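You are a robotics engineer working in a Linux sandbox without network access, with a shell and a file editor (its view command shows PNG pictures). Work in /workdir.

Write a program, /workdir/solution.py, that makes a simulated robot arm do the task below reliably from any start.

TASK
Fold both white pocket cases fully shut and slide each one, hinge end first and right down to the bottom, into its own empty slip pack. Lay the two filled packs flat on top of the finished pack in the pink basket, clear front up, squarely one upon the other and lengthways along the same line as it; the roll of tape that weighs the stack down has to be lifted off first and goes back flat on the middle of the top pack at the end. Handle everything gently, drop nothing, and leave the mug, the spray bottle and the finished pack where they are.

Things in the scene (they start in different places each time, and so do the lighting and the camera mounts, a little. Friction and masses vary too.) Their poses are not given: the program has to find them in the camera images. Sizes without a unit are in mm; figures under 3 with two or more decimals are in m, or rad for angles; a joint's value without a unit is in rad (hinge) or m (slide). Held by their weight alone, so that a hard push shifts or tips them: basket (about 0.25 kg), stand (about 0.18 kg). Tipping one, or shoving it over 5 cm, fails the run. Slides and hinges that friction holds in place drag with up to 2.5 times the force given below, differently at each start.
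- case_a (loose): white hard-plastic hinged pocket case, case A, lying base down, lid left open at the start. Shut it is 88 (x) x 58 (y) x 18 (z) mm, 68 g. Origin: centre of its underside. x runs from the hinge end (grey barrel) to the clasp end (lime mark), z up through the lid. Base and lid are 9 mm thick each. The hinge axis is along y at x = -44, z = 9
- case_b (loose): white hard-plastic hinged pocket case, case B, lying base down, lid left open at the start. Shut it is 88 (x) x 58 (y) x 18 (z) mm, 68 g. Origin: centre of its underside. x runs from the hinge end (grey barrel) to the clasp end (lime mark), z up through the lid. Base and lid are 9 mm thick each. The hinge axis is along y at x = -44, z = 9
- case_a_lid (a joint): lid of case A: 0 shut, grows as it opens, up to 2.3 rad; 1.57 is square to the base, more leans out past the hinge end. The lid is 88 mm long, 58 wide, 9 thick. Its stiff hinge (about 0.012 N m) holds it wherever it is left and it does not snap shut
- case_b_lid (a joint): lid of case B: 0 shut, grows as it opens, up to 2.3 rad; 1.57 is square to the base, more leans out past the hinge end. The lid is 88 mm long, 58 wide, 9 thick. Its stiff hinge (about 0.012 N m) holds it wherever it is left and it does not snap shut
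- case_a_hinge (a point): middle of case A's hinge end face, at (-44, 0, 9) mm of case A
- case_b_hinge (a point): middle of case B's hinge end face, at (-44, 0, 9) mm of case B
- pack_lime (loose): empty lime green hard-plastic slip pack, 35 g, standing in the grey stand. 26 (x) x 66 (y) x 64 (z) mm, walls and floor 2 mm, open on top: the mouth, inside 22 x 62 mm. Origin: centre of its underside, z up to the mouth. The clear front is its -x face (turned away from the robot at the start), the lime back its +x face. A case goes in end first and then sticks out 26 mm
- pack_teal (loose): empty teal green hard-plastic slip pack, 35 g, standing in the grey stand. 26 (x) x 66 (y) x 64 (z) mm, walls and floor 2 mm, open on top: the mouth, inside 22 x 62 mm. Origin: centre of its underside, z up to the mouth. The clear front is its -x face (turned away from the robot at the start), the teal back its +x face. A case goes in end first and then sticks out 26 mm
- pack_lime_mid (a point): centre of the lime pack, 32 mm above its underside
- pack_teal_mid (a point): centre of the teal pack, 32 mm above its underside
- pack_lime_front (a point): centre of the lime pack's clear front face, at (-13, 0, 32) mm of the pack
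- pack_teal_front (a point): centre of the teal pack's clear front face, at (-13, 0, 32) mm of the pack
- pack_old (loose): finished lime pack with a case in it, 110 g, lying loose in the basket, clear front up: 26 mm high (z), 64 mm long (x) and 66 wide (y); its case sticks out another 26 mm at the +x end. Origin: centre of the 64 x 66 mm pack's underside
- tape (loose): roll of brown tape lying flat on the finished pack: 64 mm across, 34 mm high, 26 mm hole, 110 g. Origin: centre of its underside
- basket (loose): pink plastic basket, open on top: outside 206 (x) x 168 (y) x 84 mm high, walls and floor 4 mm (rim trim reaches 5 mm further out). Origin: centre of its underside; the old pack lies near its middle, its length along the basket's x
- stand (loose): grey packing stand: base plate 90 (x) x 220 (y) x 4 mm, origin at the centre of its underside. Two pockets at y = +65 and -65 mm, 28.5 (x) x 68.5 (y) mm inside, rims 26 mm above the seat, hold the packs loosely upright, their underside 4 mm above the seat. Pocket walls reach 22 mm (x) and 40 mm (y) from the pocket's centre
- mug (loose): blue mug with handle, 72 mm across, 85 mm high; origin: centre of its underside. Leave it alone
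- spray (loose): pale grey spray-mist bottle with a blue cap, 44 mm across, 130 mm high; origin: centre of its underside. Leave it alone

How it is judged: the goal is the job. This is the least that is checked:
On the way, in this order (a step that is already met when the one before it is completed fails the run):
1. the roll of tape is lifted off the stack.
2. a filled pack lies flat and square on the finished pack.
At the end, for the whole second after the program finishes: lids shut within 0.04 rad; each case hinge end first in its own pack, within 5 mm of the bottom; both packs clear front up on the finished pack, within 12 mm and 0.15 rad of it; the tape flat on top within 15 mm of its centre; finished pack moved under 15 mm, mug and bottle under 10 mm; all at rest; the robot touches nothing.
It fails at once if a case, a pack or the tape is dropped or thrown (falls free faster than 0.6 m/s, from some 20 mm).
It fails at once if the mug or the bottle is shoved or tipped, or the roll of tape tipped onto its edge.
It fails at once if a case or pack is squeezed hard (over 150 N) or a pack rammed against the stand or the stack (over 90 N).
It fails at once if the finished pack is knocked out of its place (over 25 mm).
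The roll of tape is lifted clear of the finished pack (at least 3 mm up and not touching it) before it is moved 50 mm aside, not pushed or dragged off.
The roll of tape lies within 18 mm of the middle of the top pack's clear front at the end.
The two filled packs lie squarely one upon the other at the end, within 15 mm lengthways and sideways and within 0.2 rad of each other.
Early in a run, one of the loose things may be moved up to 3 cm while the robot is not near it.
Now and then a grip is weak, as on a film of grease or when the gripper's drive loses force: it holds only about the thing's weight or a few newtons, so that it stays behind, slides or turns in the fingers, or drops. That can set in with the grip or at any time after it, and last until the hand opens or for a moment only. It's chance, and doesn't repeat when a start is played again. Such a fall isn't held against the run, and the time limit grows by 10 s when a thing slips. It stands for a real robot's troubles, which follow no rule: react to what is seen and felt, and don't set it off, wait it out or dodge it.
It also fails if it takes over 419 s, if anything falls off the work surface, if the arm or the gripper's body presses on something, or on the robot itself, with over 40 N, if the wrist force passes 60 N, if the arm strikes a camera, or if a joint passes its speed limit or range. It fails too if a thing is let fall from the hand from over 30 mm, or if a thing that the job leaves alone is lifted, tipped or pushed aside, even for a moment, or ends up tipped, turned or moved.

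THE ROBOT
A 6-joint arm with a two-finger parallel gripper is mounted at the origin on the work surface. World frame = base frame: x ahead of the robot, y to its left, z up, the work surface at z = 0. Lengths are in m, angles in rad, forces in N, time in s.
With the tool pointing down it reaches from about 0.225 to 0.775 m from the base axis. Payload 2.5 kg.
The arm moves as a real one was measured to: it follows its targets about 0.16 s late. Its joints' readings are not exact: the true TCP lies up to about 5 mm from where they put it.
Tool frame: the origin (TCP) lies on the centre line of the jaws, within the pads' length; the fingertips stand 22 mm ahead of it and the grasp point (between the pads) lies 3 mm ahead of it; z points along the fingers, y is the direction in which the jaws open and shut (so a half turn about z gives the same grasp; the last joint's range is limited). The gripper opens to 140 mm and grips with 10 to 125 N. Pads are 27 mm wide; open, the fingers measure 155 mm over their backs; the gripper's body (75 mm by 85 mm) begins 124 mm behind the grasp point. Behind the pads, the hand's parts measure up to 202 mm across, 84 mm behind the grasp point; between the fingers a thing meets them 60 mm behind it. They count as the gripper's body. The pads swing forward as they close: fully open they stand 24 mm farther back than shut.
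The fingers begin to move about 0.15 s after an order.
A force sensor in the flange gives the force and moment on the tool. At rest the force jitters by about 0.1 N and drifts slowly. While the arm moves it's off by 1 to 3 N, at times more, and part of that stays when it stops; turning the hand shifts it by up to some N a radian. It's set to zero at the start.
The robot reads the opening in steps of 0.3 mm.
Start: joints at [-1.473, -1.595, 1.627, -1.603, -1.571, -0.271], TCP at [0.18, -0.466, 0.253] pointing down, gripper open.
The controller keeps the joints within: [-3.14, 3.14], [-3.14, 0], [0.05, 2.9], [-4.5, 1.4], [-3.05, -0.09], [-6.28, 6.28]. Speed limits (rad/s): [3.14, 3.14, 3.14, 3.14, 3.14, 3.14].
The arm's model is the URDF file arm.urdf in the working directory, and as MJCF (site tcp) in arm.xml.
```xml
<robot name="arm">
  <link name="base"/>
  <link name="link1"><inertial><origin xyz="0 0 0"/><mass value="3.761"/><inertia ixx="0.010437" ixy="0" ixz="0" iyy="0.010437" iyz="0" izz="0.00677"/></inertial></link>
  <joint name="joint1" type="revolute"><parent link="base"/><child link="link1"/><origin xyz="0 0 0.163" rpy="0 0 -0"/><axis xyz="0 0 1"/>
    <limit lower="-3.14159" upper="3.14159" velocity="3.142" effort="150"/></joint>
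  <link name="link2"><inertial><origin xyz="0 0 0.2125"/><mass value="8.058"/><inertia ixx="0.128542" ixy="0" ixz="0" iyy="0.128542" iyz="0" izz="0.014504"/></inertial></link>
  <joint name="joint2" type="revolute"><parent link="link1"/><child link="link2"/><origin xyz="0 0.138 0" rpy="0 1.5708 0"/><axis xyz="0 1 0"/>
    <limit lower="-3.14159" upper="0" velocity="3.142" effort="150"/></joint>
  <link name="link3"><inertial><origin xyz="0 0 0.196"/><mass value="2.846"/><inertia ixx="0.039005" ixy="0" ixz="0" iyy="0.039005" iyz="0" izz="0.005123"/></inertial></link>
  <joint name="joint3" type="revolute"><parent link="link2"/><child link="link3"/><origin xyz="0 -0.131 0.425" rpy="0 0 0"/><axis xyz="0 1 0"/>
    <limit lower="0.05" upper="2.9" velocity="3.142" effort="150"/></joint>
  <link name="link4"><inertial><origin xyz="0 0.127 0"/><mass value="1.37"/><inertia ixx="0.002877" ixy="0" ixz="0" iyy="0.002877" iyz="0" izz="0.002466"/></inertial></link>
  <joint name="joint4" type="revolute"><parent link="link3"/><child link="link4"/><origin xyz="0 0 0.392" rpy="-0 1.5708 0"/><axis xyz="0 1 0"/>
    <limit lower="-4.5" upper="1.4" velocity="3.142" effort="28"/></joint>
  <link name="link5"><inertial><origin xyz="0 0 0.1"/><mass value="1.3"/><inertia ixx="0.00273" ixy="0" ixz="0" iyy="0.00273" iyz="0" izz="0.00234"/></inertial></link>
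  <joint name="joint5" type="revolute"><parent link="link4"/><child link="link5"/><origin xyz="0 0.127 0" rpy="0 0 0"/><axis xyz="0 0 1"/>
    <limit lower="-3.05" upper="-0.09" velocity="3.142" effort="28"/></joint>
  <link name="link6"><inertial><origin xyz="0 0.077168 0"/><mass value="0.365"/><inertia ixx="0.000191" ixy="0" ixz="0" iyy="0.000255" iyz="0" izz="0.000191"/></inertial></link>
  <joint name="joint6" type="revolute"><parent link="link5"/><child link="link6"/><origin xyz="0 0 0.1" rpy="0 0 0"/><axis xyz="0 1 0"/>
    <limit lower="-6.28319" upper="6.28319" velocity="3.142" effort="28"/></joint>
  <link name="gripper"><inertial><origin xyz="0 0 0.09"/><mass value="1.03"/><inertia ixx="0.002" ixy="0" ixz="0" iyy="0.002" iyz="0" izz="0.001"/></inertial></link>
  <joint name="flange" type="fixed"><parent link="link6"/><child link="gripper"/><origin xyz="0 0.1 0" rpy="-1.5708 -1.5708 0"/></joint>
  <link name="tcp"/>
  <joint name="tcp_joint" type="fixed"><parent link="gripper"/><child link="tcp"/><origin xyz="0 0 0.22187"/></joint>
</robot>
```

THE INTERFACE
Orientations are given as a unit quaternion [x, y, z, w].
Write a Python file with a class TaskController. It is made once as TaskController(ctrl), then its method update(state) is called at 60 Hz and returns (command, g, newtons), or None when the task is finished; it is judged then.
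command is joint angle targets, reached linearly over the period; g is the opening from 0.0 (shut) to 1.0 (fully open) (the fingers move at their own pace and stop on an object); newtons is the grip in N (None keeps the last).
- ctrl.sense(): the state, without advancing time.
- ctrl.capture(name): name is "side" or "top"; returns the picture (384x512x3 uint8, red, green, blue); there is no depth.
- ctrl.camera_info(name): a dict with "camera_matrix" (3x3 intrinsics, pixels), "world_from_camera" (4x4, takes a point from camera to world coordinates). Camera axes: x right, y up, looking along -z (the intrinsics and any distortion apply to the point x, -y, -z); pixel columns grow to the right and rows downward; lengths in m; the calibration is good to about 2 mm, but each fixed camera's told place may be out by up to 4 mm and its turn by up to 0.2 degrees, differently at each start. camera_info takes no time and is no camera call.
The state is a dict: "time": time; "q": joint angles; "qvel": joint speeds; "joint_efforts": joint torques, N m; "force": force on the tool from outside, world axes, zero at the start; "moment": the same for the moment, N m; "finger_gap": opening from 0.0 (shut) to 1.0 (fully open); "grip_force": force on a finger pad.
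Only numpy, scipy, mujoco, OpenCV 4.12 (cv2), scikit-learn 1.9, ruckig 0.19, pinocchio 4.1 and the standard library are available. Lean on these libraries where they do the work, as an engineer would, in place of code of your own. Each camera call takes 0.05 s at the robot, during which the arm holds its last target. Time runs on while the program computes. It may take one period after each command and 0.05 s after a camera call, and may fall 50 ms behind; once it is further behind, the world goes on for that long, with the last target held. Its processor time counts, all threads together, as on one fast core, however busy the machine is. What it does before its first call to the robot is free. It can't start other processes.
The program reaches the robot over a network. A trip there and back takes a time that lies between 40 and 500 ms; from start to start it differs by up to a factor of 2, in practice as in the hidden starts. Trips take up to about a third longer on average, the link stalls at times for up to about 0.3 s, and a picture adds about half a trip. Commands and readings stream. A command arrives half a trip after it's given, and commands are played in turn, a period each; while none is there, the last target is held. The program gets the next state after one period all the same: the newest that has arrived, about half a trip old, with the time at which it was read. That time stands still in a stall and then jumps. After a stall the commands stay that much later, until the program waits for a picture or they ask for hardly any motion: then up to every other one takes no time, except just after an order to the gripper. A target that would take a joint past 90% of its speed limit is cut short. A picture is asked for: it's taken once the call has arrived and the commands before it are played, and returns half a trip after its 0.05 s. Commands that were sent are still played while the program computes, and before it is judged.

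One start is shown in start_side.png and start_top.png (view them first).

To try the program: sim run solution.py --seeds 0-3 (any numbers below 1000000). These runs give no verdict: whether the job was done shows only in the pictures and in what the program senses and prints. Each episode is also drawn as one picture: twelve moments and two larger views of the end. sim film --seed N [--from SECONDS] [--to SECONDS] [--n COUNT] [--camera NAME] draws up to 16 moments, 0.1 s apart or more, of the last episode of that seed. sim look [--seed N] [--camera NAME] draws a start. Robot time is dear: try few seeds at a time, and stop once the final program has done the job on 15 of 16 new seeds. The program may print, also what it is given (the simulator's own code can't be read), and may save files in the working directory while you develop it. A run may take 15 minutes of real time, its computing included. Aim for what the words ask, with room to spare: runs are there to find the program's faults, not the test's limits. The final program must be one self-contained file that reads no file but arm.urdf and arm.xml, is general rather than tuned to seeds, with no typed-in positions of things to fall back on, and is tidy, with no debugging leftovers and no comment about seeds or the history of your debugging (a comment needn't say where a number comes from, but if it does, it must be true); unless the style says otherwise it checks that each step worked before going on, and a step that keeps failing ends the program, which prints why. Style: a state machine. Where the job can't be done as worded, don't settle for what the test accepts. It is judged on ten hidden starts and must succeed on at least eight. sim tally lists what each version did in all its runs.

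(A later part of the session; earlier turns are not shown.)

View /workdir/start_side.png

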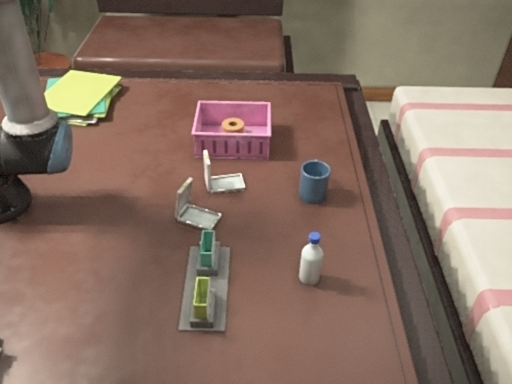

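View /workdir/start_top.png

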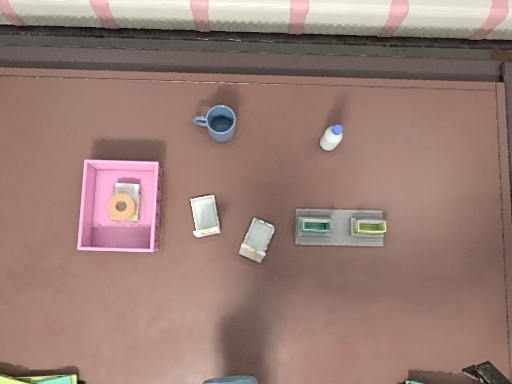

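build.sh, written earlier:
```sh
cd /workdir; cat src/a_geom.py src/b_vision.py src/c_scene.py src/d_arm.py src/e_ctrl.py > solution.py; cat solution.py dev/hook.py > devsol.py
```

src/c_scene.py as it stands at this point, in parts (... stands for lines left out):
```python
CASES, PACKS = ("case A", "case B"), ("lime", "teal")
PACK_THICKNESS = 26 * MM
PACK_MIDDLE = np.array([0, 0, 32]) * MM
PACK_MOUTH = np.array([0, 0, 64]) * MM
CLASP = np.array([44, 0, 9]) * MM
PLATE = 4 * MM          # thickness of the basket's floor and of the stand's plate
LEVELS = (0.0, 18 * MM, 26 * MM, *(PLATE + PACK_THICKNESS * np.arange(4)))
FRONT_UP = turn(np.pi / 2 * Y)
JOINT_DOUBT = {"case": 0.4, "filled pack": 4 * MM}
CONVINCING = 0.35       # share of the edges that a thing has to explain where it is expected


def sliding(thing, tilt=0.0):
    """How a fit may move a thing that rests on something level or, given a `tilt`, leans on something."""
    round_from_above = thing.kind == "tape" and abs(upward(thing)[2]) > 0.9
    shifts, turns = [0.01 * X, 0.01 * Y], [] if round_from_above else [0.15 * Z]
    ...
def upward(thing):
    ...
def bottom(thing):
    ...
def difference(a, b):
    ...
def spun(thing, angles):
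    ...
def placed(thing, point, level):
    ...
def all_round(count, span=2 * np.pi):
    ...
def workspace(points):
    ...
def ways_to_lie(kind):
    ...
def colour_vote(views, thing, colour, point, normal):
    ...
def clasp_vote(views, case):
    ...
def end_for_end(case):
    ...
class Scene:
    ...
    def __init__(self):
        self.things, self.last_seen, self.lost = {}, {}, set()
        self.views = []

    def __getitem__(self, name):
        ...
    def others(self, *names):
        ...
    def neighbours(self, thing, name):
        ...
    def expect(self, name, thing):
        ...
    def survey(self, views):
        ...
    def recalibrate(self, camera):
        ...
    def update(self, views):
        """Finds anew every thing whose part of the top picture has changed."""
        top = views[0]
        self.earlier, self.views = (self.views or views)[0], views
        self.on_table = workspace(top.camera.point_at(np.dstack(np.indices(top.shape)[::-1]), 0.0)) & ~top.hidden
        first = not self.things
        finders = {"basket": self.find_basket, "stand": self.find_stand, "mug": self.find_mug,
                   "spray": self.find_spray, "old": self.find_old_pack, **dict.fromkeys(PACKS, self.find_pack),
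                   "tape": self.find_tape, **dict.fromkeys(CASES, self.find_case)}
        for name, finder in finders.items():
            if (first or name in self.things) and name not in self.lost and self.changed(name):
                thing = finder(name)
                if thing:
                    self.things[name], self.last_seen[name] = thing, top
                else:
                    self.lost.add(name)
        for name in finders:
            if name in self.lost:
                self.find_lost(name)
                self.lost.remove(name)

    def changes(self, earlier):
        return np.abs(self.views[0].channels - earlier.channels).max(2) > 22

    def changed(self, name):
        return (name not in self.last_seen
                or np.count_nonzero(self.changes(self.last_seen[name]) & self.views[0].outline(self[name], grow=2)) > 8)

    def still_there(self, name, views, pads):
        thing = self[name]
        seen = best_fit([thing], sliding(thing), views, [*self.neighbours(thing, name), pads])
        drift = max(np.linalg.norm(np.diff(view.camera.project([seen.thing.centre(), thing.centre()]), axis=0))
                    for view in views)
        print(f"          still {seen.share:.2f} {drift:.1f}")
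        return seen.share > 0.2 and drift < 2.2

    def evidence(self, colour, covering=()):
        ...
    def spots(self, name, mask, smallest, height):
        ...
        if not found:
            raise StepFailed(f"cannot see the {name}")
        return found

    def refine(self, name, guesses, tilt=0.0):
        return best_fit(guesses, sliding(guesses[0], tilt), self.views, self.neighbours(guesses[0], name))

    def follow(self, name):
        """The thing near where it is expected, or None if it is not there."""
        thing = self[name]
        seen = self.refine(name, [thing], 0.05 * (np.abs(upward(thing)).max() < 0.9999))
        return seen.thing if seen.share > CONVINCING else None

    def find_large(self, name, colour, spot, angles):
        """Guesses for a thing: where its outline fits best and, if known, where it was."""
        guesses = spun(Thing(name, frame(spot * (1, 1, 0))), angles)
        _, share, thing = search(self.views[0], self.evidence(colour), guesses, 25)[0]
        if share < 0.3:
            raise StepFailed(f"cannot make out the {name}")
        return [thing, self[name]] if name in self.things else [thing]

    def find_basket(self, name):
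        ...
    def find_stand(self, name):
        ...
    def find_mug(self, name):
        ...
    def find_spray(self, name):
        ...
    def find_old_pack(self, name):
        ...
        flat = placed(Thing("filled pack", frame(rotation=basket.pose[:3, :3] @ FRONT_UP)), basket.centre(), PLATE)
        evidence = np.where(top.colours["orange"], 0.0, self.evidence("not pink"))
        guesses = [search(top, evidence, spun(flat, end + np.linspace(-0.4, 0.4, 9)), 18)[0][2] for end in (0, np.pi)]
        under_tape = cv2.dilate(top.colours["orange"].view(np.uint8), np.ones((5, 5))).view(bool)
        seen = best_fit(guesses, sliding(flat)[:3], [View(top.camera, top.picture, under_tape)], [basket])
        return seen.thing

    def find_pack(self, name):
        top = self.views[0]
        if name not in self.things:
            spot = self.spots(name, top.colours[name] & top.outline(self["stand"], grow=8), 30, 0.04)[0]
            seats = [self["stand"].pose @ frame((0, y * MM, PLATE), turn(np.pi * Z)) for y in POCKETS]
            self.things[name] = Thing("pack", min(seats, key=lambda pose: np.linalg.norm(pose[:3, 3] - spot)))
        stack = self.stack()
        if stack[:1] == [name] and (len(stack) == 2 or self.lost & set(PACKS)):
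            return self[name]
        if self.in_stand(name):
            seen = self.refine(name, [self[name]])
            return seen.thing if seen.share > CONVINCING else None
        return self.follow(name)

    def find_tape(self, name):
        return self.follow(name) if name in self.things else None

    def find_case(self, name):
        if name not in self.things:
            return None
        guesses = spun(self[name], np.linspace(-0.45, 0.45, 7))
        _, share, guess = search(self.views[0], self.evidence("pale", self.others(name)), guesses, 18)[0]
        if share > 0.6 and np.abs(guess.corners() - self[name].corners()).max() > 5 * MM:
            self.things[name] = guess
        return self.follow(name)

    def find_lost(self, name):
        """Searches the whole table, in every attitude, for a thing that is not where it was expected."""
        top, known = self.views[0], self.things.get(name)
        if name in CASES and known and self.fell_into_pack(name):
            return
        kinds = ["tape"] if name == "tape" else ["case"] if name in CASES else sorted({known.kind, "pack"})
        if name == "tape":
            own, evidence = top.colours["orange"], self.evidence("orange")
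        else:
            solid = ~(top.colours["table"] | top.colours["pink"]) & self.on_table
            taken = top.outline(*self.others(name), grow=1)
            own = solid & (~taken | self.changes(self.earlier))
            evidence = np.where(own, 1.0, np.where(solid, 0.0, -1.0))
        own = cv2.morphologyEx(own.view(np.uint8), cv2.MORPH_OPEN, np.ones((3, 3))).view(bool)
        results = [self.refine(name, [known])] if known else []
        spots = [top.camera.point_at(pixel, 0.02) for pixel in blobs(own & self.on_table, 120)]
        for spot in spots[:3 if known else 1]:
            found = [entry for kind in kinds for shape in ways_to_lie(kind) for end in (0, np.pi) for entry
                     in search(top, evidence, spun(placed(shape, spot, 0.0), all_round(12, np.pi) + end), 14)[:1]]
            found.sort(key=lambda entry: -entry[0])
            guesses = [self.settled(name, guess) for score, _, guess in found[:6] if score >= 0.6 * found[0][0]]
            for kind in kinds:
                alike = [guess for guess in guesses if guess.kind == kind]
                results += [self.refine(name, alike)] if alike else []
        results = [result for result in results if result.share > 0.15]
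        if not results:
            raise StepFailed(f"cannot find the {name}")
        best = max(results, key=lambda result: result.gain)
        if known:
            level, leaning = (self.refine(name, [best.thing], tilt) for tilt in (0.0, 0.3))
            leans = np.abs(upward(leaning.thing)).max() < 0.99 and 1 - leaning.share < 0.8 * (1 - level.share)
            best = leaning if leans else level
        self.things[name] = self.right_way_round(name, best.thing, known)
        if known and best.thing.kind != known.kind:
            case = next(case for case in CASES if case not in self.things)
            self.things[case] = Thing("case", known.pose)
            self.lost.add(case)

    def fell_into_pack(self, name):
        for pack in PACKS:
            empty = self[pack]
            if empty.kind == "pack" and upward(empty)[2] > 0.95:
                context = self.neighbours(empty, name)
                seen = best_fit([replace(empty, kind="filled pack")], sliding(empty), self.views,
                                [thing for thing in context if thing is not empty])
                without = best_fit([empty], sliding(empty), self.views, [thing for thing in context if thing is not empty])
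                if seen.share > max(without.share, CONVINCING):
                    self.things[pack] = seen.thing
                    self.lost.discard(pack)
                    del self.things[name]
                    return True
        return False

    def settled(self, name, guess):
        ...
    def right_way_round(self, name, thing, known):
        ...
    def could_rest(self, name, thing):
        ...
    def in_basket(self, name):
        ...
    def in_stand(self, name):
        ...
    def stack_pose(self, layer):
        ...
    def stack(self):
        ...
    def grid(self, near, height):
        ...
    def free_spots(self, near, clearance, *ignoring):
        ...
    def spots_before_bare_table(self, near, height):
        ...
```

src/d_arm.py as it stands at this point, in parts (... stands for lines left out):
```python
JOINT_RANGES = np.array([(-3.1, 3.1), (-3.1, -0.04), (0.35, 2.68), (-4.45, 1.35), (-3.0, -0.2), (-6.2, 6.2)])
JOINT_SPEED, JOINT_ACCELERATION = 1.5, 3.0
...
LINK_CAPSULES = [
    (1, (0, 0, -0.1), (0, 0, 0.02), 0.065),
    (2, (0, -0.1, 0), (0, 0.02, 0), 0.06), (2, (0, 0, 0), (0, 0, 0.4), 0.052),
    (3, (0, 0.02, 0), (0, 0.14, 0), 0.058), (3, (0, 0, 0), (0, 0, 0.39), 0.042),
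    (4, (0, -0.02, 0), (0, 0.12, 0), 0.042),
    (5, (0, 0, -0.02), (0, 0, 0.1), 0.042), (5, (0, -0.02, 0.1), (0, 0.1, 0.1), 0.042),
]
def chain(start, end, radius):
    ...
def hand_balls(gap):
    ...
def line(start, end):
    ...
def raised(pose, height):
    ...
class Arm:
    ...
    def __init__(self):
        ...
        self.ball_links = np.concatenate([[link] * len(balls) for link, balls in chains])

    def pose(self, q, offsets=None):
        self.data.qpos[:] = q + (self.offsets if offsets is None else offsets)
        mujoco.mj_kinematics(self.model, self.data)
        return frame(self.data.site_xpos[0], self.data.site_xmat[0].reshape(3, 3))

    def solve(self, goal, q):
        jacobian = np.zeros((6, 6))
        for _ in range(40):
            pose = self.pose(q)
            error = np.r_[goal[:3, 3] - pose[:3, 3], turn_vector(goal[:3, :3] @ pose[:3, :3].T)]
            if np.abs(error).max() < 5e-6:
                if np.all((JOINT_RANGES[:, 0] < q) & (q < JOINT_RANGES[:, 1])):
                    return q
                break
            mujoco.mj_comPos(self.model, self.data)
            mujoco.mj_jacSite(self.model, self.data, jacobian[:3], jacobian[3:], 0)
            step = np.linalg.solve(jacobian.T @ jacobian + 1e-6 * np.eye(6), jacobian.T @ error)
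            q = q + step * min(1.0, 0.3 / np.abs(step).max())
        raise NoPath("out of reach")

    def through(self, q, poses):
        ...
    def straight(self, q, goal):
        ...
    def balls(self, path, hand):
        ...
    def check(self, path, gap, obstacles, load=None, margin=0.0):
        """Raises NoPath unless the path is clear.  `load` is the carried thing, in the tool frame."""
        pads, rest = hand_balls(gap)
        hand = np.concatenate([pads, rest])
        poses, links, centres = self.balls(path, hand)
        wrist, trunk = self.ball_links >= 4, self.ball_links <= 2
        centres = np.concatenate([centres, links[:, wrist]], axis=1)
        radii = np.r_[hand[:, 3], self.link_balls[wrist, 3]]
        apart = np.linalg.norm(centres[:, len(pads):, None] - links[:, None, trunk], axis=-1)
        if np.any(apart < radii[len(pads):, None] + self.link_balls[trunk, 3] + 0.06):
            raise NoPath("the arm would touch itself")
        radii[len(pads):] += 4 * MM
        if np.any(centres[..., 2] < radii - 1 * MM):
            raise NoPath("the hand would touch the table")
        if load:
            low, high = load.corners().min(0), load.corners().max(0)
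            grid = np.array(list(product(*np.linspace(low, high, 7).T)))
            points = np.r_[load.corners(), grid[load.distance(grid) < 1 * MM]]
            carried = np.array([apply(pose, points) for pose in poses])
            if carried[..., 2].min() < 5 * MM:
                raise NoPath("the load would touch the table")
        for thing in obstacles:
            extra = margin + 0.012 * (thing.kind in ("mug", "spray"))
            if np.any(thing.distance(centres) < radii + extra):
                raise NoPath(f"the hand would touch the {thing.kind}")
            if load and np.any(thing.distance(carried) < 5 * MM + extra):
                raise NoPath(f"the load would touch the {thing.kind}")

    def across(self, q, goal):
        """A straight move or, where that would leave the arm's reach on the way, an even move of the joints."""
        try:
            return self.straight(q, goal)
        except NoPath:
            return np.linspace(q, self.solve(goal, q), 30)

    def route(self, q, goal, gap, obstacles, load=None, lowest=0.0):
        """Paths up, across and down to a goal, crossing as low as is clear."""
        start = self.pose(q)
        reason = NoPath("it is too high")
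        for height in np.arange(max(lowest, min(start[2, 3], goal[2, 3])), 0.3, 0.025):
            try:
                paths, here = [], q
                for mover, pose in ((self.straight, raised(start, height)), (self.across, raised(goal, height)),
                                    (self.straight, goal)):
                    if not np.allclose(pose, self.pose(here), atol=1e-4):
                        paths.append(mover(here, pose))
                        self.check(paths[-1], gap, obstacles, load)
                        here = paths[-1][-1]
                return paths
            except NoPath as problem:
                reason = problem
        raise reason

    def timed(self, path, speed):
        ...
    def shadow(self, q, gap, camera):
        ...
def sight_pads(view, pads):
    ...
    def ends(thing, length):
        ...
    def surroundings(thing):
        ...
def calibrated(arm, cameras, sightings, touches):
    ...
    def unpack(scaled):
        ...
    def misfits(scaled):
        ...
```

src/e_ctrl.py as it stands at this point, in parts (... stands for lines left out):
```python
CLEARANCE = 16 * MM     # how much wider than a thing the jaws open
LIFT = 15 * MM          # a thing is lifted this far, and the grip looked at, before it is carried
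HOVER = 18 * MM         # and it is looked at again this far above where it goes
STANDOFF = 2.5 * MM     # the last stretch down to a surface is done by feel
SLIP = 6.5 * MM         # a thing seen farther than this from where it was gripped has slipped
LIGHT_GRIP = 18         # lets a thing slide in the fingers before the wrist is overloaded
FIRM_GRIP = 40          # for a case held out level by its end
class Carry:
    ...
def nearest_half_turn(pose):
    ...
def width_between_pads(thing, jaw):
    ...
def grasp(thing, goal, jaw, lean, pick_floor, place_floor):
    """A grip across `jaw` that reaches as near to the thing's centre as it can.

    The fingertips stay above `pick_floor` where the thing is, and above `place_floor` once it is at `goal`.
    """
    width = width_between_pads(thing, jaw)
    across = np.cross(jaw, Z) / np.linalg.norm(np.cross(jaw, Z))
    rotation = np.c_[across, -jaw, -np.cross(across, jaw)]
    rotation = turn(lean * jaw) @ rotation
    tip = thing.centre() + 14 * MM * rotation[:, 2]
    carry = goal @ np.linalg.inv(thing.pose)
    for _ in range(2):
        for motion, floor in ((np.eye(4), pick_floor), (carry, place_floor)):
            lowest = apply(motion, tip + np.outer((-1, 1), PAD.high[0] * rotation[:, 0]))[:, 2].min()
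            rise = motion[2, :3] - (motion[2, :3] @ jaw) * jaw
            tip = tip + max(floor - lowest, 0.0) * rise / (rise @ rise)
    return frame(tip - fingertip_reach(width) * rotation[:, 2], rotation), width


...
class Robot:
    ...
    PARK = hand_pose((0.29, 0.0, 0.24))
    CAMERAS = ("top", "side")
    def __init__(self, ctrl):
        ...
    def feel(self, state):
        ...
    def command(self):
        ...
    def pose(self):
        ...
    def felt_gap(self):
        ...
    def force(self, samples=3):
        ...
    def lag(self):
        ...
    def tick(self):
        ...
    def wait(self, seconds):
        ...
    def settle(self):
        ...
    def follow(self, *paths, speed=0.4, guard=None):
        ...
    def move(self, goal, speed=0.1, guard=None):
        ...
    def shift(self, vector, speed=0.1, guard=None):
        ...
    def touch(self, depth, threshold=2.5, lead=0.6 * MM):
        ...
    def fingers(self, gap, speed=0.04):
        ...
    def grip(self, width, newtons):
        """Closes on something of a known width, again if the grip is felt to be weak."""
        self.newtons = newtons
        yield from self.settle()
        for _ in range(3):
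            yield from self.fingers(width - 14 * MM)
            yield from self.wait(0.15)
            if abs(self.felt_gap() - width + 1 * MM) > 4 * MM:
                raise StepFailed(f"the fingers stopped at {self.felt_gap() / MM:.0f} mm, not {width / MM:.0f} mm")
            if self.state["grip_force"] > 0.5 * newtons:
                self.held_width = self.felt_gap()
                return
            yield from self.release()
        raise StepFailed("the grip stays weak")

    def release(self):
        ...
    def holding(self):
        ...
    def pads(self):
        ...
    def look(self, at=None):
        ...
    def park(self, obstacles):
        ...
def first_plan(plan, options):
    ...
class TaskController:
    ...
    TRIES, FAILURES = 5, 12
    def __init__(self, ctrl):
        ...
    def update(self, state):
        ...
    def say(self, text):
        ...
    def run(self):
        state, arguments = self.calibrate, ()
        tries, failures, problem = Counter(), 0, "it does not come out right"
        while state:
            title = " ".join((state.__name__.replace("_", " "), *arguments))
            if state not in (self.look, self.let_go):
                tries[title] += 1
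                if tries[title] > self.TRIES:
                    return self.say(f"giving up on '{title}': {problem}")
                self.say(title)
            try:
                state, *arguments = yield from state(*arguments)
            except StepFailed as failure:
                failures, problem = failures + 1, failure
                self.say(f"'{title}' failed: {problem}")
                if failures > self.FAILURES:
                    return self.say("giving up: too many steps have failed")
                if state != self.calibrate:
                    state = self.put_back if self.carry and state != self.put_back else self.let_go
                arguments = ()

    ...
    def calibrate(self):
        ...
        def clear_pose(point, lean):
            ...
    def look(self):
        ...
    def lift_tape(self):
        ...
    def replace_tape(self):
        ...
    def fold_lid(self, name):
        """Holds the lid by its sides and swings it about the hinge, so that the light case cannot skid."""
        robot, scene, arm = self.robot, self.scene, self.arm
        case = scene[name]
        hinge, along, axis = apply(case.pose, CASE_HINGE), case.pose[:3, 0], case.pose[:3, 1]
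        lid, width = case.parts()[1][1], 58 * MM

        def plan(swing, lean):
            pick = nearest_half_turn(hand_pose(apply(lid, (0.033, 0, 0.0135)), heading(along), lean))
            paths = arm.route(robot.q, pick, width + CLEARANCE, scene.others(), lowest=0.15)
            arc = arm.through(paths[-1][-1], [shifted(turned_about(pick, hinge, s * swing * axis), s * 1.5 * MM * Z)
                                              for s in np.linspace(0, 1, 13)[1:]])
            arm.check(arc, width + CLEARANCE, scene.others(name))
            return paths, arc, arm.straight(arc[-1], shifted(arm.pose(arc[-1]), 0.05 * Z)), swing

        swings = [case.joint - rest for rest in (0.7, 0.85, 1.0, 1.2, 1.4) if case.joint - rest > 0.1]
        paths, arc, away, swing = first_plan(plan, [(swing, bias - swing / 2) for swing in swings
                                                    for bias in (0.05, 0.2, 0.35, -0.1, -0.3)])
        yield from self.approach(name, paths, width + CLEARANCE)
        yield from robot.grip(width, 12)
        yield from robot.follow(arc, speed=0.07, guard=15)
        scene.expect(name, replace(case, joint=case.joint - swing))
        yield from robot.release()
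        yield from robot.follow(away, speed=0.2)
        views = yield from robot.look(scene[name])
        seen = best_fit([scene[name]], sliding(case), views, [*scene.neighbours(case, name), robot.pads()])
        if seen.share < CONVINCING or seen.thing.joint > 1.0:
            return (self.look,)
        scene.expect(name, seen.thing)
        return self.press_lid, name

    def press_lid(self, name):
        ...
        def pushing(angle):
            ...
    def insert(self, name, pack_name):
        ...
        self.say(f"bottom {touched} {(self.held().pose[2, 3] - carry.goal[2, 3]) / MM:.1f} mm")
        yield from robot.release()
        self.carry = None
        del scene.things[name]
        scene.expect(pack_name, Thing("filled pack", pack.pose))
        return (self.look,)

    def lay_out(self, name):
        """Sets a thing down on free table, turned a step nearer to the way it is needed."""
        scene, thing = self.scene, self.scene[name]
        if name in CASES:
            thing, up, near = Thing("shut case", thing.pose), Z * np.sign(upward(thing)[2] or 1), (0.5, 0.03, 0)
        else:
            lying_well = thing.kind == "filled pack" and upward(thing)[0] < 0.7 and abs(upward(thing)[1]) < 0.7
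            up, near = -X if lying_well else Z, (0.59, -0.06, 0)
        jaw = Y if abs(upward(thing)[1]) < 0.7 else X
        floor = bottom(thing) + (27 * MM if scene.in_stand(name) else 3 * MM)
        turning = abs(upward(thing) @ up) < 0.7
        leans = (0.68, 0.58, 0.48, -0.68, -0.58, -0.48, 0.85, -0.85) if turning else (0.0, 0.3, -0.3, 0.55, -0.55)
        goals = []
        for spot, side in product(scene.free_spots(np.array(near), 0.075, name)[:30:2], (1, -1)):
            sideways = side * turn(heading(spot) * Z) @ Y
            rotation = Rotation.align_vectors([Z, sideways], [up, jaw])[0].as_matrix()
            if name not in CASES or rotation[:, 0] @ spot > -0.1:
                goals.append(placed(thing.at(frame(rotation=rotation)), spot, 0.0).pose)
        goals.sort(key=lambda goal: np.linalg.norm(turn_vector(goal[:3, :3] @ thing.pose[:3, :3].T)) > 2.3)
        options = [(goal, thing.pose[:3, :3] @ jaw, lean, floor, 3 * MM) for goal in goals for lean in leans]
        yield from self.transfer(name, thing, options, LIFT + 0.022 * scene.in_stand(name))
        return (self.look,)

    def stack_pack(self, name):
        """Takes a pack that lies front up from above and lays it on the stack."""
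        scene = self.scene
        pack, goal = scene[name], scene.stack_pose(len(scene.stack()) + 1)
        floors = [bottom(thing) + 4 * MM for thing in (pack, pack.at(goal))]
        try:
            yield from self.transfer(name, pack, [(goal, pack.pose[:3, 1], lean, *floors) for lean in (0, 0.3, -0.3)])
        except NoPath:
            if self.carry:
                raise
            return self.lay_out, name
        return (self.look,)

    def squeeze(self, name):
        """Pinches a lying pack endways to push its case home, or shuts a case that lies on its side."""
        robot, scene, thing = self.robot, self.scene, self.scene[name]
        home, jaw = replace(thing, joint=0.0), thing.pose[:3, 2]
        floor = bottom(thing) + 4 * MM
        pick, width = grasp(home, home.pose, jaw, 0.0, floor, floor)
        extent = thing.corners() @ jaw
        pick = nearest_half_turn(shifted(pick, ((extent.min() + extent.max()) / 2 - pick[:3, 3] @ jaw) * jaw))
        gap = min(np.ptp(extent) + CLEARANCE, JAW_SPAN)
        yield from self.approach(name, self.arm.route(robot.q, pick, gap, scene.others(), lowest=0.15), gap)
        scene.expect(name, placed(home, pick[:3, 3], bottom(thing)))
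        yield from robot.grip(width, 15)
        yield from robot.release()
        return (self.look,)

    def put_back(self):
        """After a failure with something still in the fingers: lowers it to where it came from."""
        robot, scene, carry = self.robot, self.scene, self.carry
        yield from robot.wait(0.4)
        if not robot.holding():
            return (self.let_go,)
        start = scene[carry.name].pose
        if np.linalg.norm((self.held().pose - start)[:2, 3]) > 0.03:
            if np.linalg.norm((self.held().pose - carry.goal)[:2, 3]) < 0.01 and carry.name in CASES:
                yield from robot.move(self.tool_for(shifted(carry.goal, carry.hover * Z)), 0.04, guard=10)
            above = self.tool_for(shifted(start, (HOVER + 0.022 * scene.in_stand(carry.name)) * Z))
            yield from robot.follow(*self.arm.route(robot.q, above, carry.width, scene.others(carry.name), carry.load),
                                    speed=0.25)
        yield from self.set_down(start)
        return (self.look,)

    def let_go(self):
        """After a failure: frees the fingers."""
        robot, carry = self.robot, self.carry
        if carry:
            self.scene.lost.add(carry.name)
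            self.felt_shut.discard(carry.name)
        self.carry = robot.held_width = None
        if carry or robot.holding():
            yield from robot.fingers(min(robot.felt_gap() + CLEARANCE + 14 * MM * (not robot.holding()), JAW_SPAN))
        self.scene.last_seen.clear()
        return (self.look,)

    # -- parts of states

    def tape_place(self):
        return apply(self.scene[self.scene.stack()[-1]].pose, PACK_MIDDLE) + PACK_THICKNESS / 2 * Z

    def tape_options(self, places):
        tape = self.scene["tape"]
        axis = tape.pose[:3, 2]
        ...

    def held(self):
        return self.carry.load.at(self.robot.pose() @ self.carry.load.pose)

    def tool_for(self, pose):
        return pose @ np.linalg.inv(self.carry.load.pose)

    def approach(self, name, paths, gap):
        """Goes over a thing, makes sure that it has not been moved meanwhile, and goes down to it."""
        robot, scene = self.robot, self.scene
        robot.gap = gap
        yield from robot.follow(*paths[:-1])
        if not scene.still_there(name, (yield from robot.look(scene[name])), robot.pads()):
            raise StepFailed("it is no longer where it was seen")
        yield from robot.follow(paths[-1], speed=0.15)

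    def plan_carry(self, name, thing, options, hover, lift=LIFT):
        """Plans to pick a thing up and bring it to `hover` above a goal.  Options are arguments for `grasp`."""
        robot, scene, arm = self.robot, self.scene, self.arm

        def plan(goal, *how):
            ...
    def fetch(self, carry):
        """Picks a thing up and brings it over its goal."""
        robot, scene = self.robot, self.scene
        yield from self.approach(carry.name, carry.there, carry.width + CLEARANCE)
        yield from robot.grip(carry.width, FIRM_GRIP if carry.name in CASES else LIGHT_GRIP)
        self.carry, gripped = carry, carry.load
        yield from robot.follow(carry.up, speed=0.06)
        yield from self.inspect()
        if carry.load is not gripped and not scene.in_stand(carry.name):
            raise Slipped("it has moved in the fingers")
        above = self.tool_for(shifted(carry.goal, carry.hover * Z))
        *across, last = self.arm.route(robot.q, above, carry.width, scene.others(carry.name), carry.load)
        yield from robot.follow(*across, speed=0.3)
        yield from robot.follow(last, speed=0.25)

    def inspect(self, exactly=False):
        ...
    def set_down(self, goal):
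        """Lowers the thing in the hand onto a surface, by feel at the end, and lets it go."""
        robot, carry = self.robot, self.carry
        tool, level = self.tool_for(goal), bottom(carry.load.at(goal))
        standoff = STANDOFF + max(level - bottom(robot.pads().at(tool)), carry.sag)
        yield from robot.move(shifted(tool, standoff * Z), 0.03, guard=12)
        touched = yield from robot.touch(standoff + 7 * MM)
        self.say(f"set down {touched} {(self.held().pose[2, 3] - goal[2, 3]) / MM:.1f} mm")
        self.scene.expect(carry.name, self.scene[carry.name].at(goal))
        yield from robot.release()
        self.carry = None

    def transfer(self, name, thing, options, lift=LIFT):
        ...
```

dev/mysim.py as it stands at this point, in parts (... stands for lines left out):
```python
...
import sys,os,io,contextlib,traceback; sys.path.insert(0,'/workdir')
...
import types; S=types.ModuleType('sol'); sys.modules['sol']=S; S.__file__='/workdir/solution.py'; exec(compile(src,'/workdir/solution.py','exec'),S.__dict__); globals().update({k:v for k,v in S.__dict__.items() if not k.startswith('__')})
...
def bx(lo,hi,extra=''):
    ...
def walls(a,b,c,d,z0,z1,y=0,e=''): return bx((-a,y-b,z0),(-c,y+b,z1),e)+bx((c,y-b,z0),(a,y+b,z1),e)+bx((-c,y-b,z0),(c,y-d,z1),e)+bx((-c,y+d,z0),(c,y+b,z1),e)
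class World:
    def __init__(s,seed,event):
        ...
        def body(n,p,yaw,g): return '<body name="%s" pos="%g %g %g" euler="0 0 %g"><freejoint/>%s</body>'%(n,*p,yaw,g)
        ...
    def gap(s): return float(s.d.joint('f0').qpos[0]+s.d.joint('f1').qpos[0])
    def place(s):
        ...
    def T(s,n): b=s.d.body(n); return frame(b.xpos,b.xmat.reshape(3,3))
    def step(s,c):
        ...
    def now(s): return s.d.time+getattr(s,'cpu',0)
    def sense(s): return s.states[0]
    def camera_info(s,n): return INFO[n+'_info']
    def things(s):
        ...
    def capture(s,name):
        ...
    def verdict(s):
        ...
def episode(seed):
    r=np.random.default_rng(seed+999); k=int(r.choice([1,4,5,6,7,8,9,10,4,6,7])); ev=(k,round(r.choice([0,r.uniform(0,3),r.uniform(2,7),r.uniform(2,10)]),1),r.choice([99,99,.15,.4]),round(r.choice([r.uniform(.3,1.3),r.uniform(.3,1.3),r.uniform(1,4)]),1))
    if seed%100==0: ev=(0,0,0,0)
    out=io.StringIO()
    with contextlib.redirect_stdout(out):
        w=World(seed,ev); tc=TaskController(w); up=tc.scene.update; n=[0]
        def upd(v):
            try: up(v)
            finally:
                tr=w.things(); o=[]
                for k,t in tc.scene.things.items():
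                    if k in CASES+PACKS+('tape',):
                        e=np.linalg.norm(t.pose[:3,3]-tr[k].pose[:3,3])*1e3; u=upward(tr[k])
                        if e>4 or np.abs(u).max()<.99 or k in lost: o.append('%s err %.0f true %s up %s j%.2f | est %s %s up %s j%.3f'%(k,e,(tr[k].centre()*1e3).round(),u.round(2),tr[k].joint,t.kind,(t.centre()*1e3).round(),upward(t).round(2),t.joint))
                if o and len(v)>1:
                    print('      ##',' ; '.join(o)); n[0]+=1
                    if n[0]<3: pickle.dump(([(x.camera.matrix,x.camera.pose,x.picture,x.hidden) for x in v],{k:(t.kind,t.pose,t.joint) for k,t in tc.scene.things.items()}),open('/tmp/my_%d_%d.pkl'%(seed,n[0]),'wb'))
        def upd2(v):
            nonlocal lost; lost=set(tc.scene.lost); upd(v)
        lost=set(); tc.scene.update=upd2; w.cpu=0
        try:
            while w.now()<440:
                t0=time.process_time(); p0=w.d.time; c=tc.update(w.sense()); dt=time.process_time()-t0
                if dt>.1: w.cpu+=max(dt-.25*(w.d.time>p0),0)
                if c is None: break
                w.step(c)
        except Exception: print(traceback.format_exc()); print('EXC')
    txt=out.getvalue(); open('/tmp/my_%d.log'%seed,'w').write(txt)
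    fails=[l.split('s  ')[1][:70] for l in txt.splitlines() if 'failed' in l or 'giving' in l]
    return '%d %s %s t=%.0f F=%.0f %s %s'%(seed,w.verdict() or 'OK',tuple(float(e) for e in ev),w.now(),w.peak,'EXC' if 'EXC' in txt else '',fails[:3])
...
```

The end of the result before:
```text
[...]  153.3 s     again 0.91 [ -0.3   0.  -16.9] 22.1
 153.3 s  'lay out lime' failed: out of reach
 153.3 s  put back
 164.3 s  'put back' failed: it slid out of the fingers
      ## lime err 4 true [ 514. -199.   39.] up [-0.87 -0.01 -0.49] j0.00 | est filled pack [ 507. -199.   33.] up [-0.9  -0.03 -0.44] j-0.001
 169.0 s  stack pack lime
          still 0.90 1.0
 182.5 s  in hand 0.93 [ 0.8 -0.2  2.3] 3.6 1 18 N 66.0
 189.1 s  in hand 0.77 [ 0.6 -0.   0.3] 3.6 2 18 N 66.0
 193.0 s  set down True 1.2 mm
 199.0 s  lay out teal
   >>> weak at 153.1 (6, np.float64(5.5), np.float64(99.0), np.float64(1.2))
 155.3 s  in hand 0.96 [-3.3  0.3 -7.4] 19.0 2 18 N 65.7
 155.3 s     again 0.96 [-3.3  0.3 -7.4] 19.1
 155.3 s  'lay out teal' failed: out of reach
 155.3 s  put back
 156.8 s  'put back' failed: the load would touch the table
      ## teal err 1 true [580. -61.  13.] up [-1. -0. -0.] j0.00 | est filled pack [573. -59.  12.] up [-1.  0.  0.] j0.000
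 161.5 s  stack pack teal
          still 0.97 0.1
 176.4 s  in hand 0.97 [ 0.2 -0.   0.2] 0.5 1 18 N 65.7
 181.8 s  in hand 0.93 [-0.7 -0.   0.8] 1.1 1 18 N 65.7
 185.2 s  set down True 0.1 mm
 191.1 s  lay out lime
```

```bash
cd /workdir; python - <<'E'
exec(open('dev/ed.py').read())
# --- scene
sub('c_scene.py','CONVINCING = 0.35       # share of the edges that a thing has to explain where it is expected','CONVINCING = 0.56       # a thing that explains a smaller share of the edges around it is searched for anew')
sub('c_scene.py','''    def still_there(self, name, views, pads):
        thing = self[name]
''','''    def still_there(self, name, views, pads):
        """Checks a thing from close by.  If in doubt, it is searched for at the next update."""
        thing = self[name]
''')
sub('c_scene.py','''        return seen.share > 0.2 and drift < 2.2
''','''        if drift < 2.2 and seen.share > (0.15 if name in self.doubted else 0.42):
            self.doubted.discard(name)
            return True
        self.lost.add(name)
        self.doubted.add(name)
        return False
''')
sub('c_scene.py','self.things, self.last_seen, self.lost = {}, {}, set()','self.things, self.last_seen, self.lost, self.doubted = {}, {}, set(), set()')
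between('c_scene.py','    def follow(self','    def find_large','''    def follow(self, name, *guesses, convincing=CONVINCING):
        """The thing near where it is expected, or None if it is not clearly there."""
        leaning = np.abs(upward(self[name])).max() < 0.9999
        seen = self.refine(name, [self[name], *guesses], 0.05 * leaning)
        return seen.thing if seen.share > convincing else None

''')
between('c_scene.py','    def find_pack(self','    def find_tape','''    def seat_near(self, point):
        """The pose of a pack in the nearer of the stand's pockets, its clear front away from the robot."""
        stand = self["stand"].pose
        facing = turn(np.pi * Z * (stand[:3, 0] @ stand[:3, 3] > 0))
        seats = [stand @ frame((0, y * MM, PLATE), facing) for y in POCKETS]
        return min(seats, key=lambda pose: np.linalg.norm(pose[:3, 3] - point))

    def find_pack(self, name):
        top = self.views[0]
        if name not in self.things:
            spot = self.spots(name, top.colours[name] & top.outline(self["stand"], grow=8), 30, 0.04)[0]
            return self.refine(name, [Thing("pack", self.seat_near(spot))]).thing
        pack, stack = self[name], self.stack()
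        if self.in_stand(name):
            return self.follow(name, pack.at(self.seat_near(pack.centre())), convincing=0.5)
        if stack[:1] == [name] and (len(stack) == 2 or self.lost & set(PACKS)):
            return pack
        under_tape = name in stack and (self.in_basket("tape") or "tape" in self.lost)
        return self.follow(name, convincing=0.15 if under_tape else CONVINCING)

''')
sub('c_scene.py','return self.follow(name) if name in self.things else None','return self.follow(name, convincing=0.45) if name in self.things else None')
between('c_scene.py','''        guesses = spun(self[name], np.linspace(-0.45''','    def find_lost','''        case, evidence = self[name], self.evidence("pale", self.others(name))
        lids = (1.3, 1.65, 2.0) if case.joint > 1.1 else (case.joint,)
        return self.follow(name, *(
            search(self.views[0], evidence, spun(replace(case, joint=lid), np.linspace(-0.45, 0.45, 7)), 18)[0][2]
            for lid in lids))

''')
sub('c_scene.py','if seen.share > max(without.share, CONVINCING):','if seen.share > max(without.share, 0.4):')
between('c_scene.py','''                context = self.neighbours(empty, name)''','''                if seen.share > max(''','''                context = [thing for thing in self.neighbours(empty, name) if thing is not empty]
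                seen, without = (best_fit([guess], sliding(empty), self.views, context)
                                 for guess in (replace(empty, kind="filled pack"), empty))
''')
sub('c_scene.py','''        for name in finders:
            if name in self.lost:
                self.find_lost(name)
                self.lost.remove(name)
''','''        for name in finders:
            if name in self.lost:
                self.find_lost(name)
                self.lost.remove(name)
                self.last_seen[name] = top
''')
sub('c_scene.py','''        results = [self.refine(name, [known])] if known else []
''','''        results = [self.refine(name, [replace(known, kind=kind)]) for kind in kinds] if known else []
''')
sub('c_scene.py','''else sorted({known.kind, "pack"})
''','''else ["pack"]
        if known and (known.kind == "filled pack" or name in PACKS and self.lost & set(CASES)):
            kinds.append("filled pack")
''')
between('c_scene.py','''        if known and best.thing.kind != known.kind:''','    def fell_into_pack','''        if known and (known.kind, best.thing.kind) == ("filled pack", "pack"):
            case = next(case for case in CASES if case not in self.things)
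            self.things[case] = Thing("case", known.pose)
            self.lost.add(case)
        elif known and known.kind != best.thing.kind:
            case = min(self.lost & set(CASES))
            self.lost.remove(case)
            del self.things[case]

''')
# --- arm
sub('d_arm.py','if load and np.any(thing.distance(carried) < 5 * MM + extra):','if load and np.any(thing.distance(carried) < 8 * MM + extra):')
between('d_arm.py','''                paths, here = [], q''','''                return paths
''','''                paths, here = [], q
                for leg, pose in enumerate((raised(start, height), raised(goal, height), goal)):
                    if not np.allclose(pose, self.pose(here), atol=1e-4):
                        paths.append(self.across(here, pose) if leg == 1 else self.straight(here, pose))
                        here = paths[-1][-1]
                        if leg:
                            self.check(paths[-1], gap, obstacles, load)
''')
between('d_arm.py','''        try:
            return self.straight(q, goal)''','    def route(','''        try:
            return self.straight(q, goal)
        except NoPath:
            return np.linspace(q, self.solve(goal, q, any_turn=True), 30)

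''')
sub('d_arm.py','def solve(self, goal, q):','''def solve(self, goal, q, any_turn=False):
        """The joint readings near q for a tool pose; with `any_turn` the last joint is unwound."""''')
sub('d_arm.py','''            if np.abs(error).max() < 5e-6:
''','''            if np.abs(error).max() < 5e-6:
                q = np.r_[q[:5], wrapped(q[5])] if any_turn else q
''')
# --- control
sub('e_ctrl.py','''    return frame(tip - fingertip_reach(width) * rotation[:, 2], rotation), width''','''    body = CASE_SHUT if thing.kind == "shut case" else thing.parts()[0][0]
    pinched = apply(np.linalg.inv(thing.pose), tip - 4 * MM * rotation[:, 2])
    if np.any(pinched < body.low) or np.any(pinched > body.high):
        raise NoPath("the fingers would not get hold of it")
    return frame(tip - fingertip_reach(width) * rotation[:, 2], rotation), width''')
sub('e_ctrl.py','''    across = np.cross(jaw, Z) / np''','''    if abs(jaw[2]) > 0.75:
        raise NoPath("the jaws would stand too steeply")
    across = np.cross(jaw, Z) / np''')
between('e_ctrl.py','    def lay_out(self','    def stack_pack(','''    def lay_out(self, name):
        """Sets a thing down on free table, turned a step nearer to the way it is needed if that can be done."""
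        scene, thing = self.scene, self.scene[name]
        vertical = upward(thing)
        as_it_lies = np.sign(vertical) * (np.abs(vertical) == np.abs(vertical).max())
        if name in CASES:
            thing, needed = Thing("shut case", thing.pose), Z if vertical[2] > -0.5 else -Z
        else:
            needed = -X if thing.kind == "filled pack" and (as_it_lies @ (Z - X)) > 0 else Z
        floor = bottom(thing) + (27 * MM if scene.in_stand(name) else 3 * MM)

        def options():
            for up, rise in product((needed, as_it_lies), (0.0, 0.012, 0.024)):
                leans = (0.0, 0.3, 0.55) if up @ as_it_lies else (0.68, 0.58, 0.48, 0.85)
                for jaw in (axis for axis in (Y, X, Z) if not axis @ up and not axis @ as_it_lies):
                    for goal, sign, lean in product(self.table_goals(name, thing, up, jaw), (1, -1), leans):
                        yield goal, thing.pose[:3, :3] @ jaw, sign * lean, floor + rise, 3 * MM

        yield from self.transfer(name, thing, options(), LIFT + 0.03 * scene.in_stand(name))
        return (self.look,)

''')
between('e_ctrl.py','    def put_back(self','    def let_go(','''    def put_down(self):
        """After a failure with something still in the fingers: puts it back, or else anywhere on the table."""
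        robot, scene, carry = self.robot, self.scene, self.carry
        name, start = carry.name, scene[carry.name].pose
        yield from robot.wait(0.4)
        if not robot.holding():
            return (self.let_go,)
        robot.held_width = robot.felt_gap()
        if np.linalg.norm((self.held().pose - start)[:2, 3]) < 0.03 and not scene.in_stand(name):
            yield from self.set_down(start)
            return (self.look,)
        if name in CASES and 0 < self.held().pose[2, 3] - carry.goal[2, 3] + 0.01 < carry.hover:
            yield from robot.shift((carry.goal[2, 3] + carry.hover - self.held().pose[2, 3]) * Z, 0.04, guard=10)
        yield from self.inspect()
        jaw = np.eye(3)[np.argmax(np.abs(carry.load.pose[1, :3]))]
        ups = [up for up in ((-X, Z, X) if name in PACKS else (Z, -Z)) if not up @ jaw]
        goals = [goal for up in ups for goal in self.table_goals(name, self.held(), up, jaw, any_way=True)]
        carry.hover = HOVER
        carry.goal, paths = first_plan(lambda goal: (goal, self.route_with_load(goal)), zip(goals))
        yield from robot.follow(*paths, speed=0.25)
        yield from self.inspect()
        yield from self.set_down(carry.goal)
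        return (self.look,)

''')
sub('e_ctrl.py','''    def tape_place(self):''','''    def table_goals(self, name, thing, up, jaw, any_way=False):
        """Poses on free table with the thing's axis `up` upright and its axis `jaw` across the arm's reach."""
        near = np.array((0.5, 0.03, 0) if name in CASES else (0.59, -0.06, 0))
        goals = []
        for spot, side in product(self.scene.free_spots(near, 0.075, name)[:30:3], (1, -1)):
            rotation = Rotation.align_vectors([Z, side * turn(heading(spot) * Z) @ Y], [up, jaw])[0].as_matrix()
            if any_way or name not in CASES or rotation[:, 0] @ spot > -0.1:
                goals.append(placed(thing.at(frame(rotation=rotation)), spot, 0.0).pose)
        return sorted(goals, key=lambda goal: np.linalg.norm(turn_vector(goal[:3, :3] @ thing.pose[:3, :3].T)) > 2.3)

    def route_with_load(self, goal):
        robot, carry = self.robot, self.carry
        place = self.tool_for(goal)
        if place[2, 2] > -0.35 or bottom(robot.pads().at(place)) < bottom(carry.load.at(goal)) - 5 * MM:
            raise NoPath("it cannot be set down as it is held")
        self.arm.solve(place, robot.q, any_turn=True)
        return self.arm.route(robot.q, shifted(place, carry.hover * Z), carry.width, self.scene.others(carry.name),
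                              carry.load)

    def tape_place(self):''')
sub('e_ctrl.py','''        above = self.tool_for(shifted(carry.goal, carry.hover * Z))
        *across, last = self.arm.route(robot.q, above, carry.width, scene.others(carry.name), carry.load)
''','''        *across, last = self.route_with_load(carry.goal)
''')
between('e_ctrl.py','''        tool, level = self.tool_for(goal), bottom''','''        touched = yield from robot.touch(standoff''','''        held, settled = self.held(), carry.load.at(goal)
        level, tilt = bottom(settled), turn_vector(held.pose[:3, :3] @ goal[:3, :3].T)

        def plan(left_over):
            aim = settled.at(turned_about(goal, settled.centre(), left_over * tilt)).resting(level)
            tool = self.tool_for(aim.pose)
            standoff = STANDOFF + max(level - bottom(robot.pads().at(tool)), carry.sag)
            path = self.arm.straight(robot.q, shifted(tool, standoff * Z))
            self.arm.solve(shifted(tool, -7 * MM * Z), path[-1])
            self.arm.check(path[-1:], carry.width, [t for t in self.scene.others(carry.name) if t.kind != "stand"])
            return path, standoff

        path, standoff = first_plan(plan, zip((0.0, 0.4, 0.7, 1.0)))
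        yield from robot.follow(path, speed=0.03, guard=12)
''')
sub('e_ctrl.py','''                if state != self.calibrate:
                    state = self.put_back if self.carry and state != self.put_back else self.let_go
''','''                if state != self.calibrate:
                    state = self.put_down if self.carry else self.let_go
''')
sub('e_ctrl.py','''        self.scene.last_seen.clear()
        return (self.look,)

    # -- parts''','''        self.scene.last_seen.clear()
        return (self.look,)

    # -- parts''')
sub('e_ctrl.py','''        if seen.share < CONVINCING or seen.thing.joint > 1.0:''','''        if seen.share < 0.45 or seen.thing.joint > 1.0:''')
sub('e_ctrl.py','''        if abs(self.felt_gap() - width + 1 * MM) > 4 * MM:''','''        if abs(self.felt_gap() - width + 1 * MM) > 4 * MM:''')
sub('e_ctrl.py','''        yield from robot.follow(paths[-1], speed=0.15)

    def plan_carry''','''        yield from robot.follow(paths[-1], speed=0.15)
        scene.lost.add(name)
        yield from robot.grip(width, newtons)
        scene.lost.remove(name)

    def plan_carry''')
sub('e_ctrl.py','''    def approach(self, name, paths, gap):
        """Goes over a thing, makes sure that it has not been moved meanwhile, and goes down to it."""
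        robot, scene = self.robot, self.scene
        robot.gap = gap
''','''    def take_hold(self, name, paths, width, newtons, opening=None):
        """Goes over a thing, makes sure that it has not been moved meanwhile, goes down and grips it."""
        robot, scene = self.robot, self.scene
        robot.gap = opening or width + CLEARANCE
''')
sub('e_ctrl.py','''        yield from self.approach(name, paths, width + CLEARANCE)
        yield from robot.grip(width, 12)
''','''        yield from self.take_hold(name, paths, width, 12)
''')
sub('e_ctrl.py','''        yield from self.approach(name, self.arm.route(robot.q, pick, gap, scene.others(), lowest=0.15), gap)
        scene.expect(name, placed(home, pick[:3, 3], bottom(thing)))
        yield from robot.grip(width, 15)
''','''        yield from self.take_hold(name, self.arm.route(robot.q, pick, gap, scene.others(), lowest=0.15), width, 15, gap)
        scene.expect(name, placed(home, pick[:3, 3], bottom(thing)))
''')
sub('e_ctrl.py','''        yield from self.approach(carry.name, carry.there, carry.width + CLEARANCE)
        yield from robot.grip(carry.width, FIRM_GRIP if carry.name in CASES else LIGHT_GRIP)
''','''        yield from self.take_hold(carry.name, carry.there, carry.width, FIRM_GRIP if carry.name in CASES else LIGHT_GRIP)
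''')
s=open('dev/mysim.py').read()
s=s.replace("e=np.linalg.norm(t.pose[:3,3]-tr[k].pose[:3,3])*1e3; u=upward(tr[k])","k0=k; k=min(CASES,key=lambda c:np.linalg.norm(tr[c].centre()-t.centre())) if k in CASES else k; e=np.linalg.norm(t.pose[:3,3]-tr[k].pose[:3,3])*1e3; u=upward(tr[k])").replace("or k in lost","or k0 in lost")
s=s.replace("    if seed%100==0","    if seed>=200: ev=(k,round(r.choice([r.uniform(.5,3),r.uniform(2,5),r.uniform(2,7)]),1),r.choice([99,99,.2,.4]),round(r.uniform(.1,.8),1))\n    if seed%100==0")
open('dev/mysim.py','w').write(s)
E
sh build.sh; export OMP_NUM_THREADS=1; time python dev/mysim.py 1 9 12 21 22 24 42 201-229
```

```text
1 OK (5.0, 4.4, 0.15, 0.6) t=287 F=14  ["'insert case B teal' failed: it slid out of the fingers"]
9 ['lime off', 'lime case', 'teal off', 'tape'] (6.0, 0.0, 99.0, 1.1) t=250 F=14  ["'lay out lime' failed: it slid out of the fingers", "'put down' failed: it slid out of the fingers", "'look' failed: cannot find the case A"]
12 OK (6.0, 1.7, 99.0, 0.7) t=297 F=14  ["'lay out lime' failed: it slid out of the fingers", "'stack pack lime' failed: it has moved in the fingers"]
21 OK (6.0, 2.4, 0.15, 0.7) t=262 F=14  []
22 OK (4.0, 0.2, 0.15, 1.3) t=255 F=14  []
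24 OK (5.0, 2.7, 99.0, 1.8) t=274 F=15  []
42 OK (6.0, 5.5, 99.0, 1.2) t=267 F=14  []
201 OK (10.0, 2.9, 99.0, 0.7) t=275 F=14  ["'replace tape' failed: it slid out of the fingers"]
202 OK (6.0, 2.5, 0.4, 0.2) t=262 F=14  ["'lay out lime' failed: it slid out of the fingers"]
203 OK (10.0, 2.8, 99.0, 0.3) t=277 F=14  ["'replace tape' failed: it slid out of the fingers"]
204 OK (7.0, 2.5, 0.2, 0.5) t=274 F=14  ["'stack pack lime' failed: it slid out of the fingers"]
205 OK (10.0, 4.4, 0.2, 0.8) t=264 F=14  []
206 ['force 171 at 41'] (1.0, 4.4, 99.0, 0.7) t=261 F=171  ["'lift tape' failed: it slid out of the fingers"]
207 OK (5.0, 4.7, 0.2, 0.5) t=278 F=14  ["'insert case B teal' failed: it slid out of the fingers"]
208 OK (9.0, 2.6, 0.4, 0.4) t=269 F=15  ["'stack pack lime' failed: it slid out of the fingers"]
209 OK (10.0, 5.2, 0.4, 0.8) t=264 F=36  []
210 OK (7.0, 3.8, 0.4, 0.6) t=274 F=14  ["'stack pack teal' failed: it slid out of the fingers"]
211 OK (4.0, 3.9, 99.0, 0.2) t=274 F=14  ["'insert case A lime' failed: it slid out of the fingers"]
212 OK (6.0, 3.4, 99.0, 0.6) t=285 F=15  ["'lay out teal' failed: it slid out of the fingers"]
213 OK (1.0, 3.4, 0.2, 0.7) t=256 F=14  ["'lift tape' failed: it slid out of the fingers"]
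214 OK (1.0, 1.7, 99.0, 0.1) t=274 F=14  ["'lift tape' failed: it slid out of the fingers"]
215 OK (7.0, 2.0, 0.4, 0.7) t=284 F=14  []
216 OK (5.0, 3.4, 0.2, 0.6) t=305 F=14  ["'insert case B teal' failed: it slid out of the fingers", "'insert case B teal' failed: the case is the wrong way round"]
217 OK (5.0, 1.9, 0.4, 0.7) t=279 F=15  ["'insert case B teal' failed: it has moved in the fingers"]
218 OK (7.0, 2.8, 99.0, 0.6) t=274 F=14  ["'stack pack teal' failed: it slid out of the fingers"]
219 OK (7.0, 2.4, 99.0, 0.7) t=273 F=14  ["'stack pack teal' failed: it slid out of the fingers"]
220 OK (7.0, 2.0, 0.2, 0.4) t=272 F=14  ["'stack pack teal' failed: it slid out of the fingers"]
221 OK (8.0, 2.2, 99.0, 0.1) t=287 F=14  ["'lay out teal' failed: it slid out of the fingers", "'put down' failed: it slid out of the fingers"]
222 OK (6.0, 3.1, 99.0, 0.3) t=298 F=14  ["'lay out lime' failed: it slid out of the fingers"]
223 ['lime off', 'lime case', 'teal off', 'tape', 'stand moved'] (6.0, 2.1, 0.4, 0.1) t=210 F=14  ["'lay out lime' failed: it slid out of the fingers", "'look' failed: cannot make out the stand", "'look' failed: cannot make out the stand"]
224 OK (1.0, 3.8, 99.0, 0.1) t=256 F=14  ["'lift tape' failed: it slid out of the fingers"]
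225 ['force 71 at 159'] (6.0, 6.5, 99.0, 0.7) t=263 F=71  ["'lay out lime' failed: it slid out of the fingers"]
226 OK (8.0, 1.8, 0.2, 0.7) t=269 F=14  []
227 OK (1.0, 1.1, 0.4, 0.4) t=274 F=14  ["'lift tape' failed: it has moved in the fingers"]
228 OK (7.0, 1.3, 0.2, 0.4) t=276 F=14  ["'stack pack lime' failed: it has moved in the fingers"]
229 OK (6.0, 4.7, 0.2, 0.7) t=280 F=14  ["'lay out teal' failed: it slid out of the fingers"]

real	12m47.308s
user	48m17.783s
sys	0m6.335s
```

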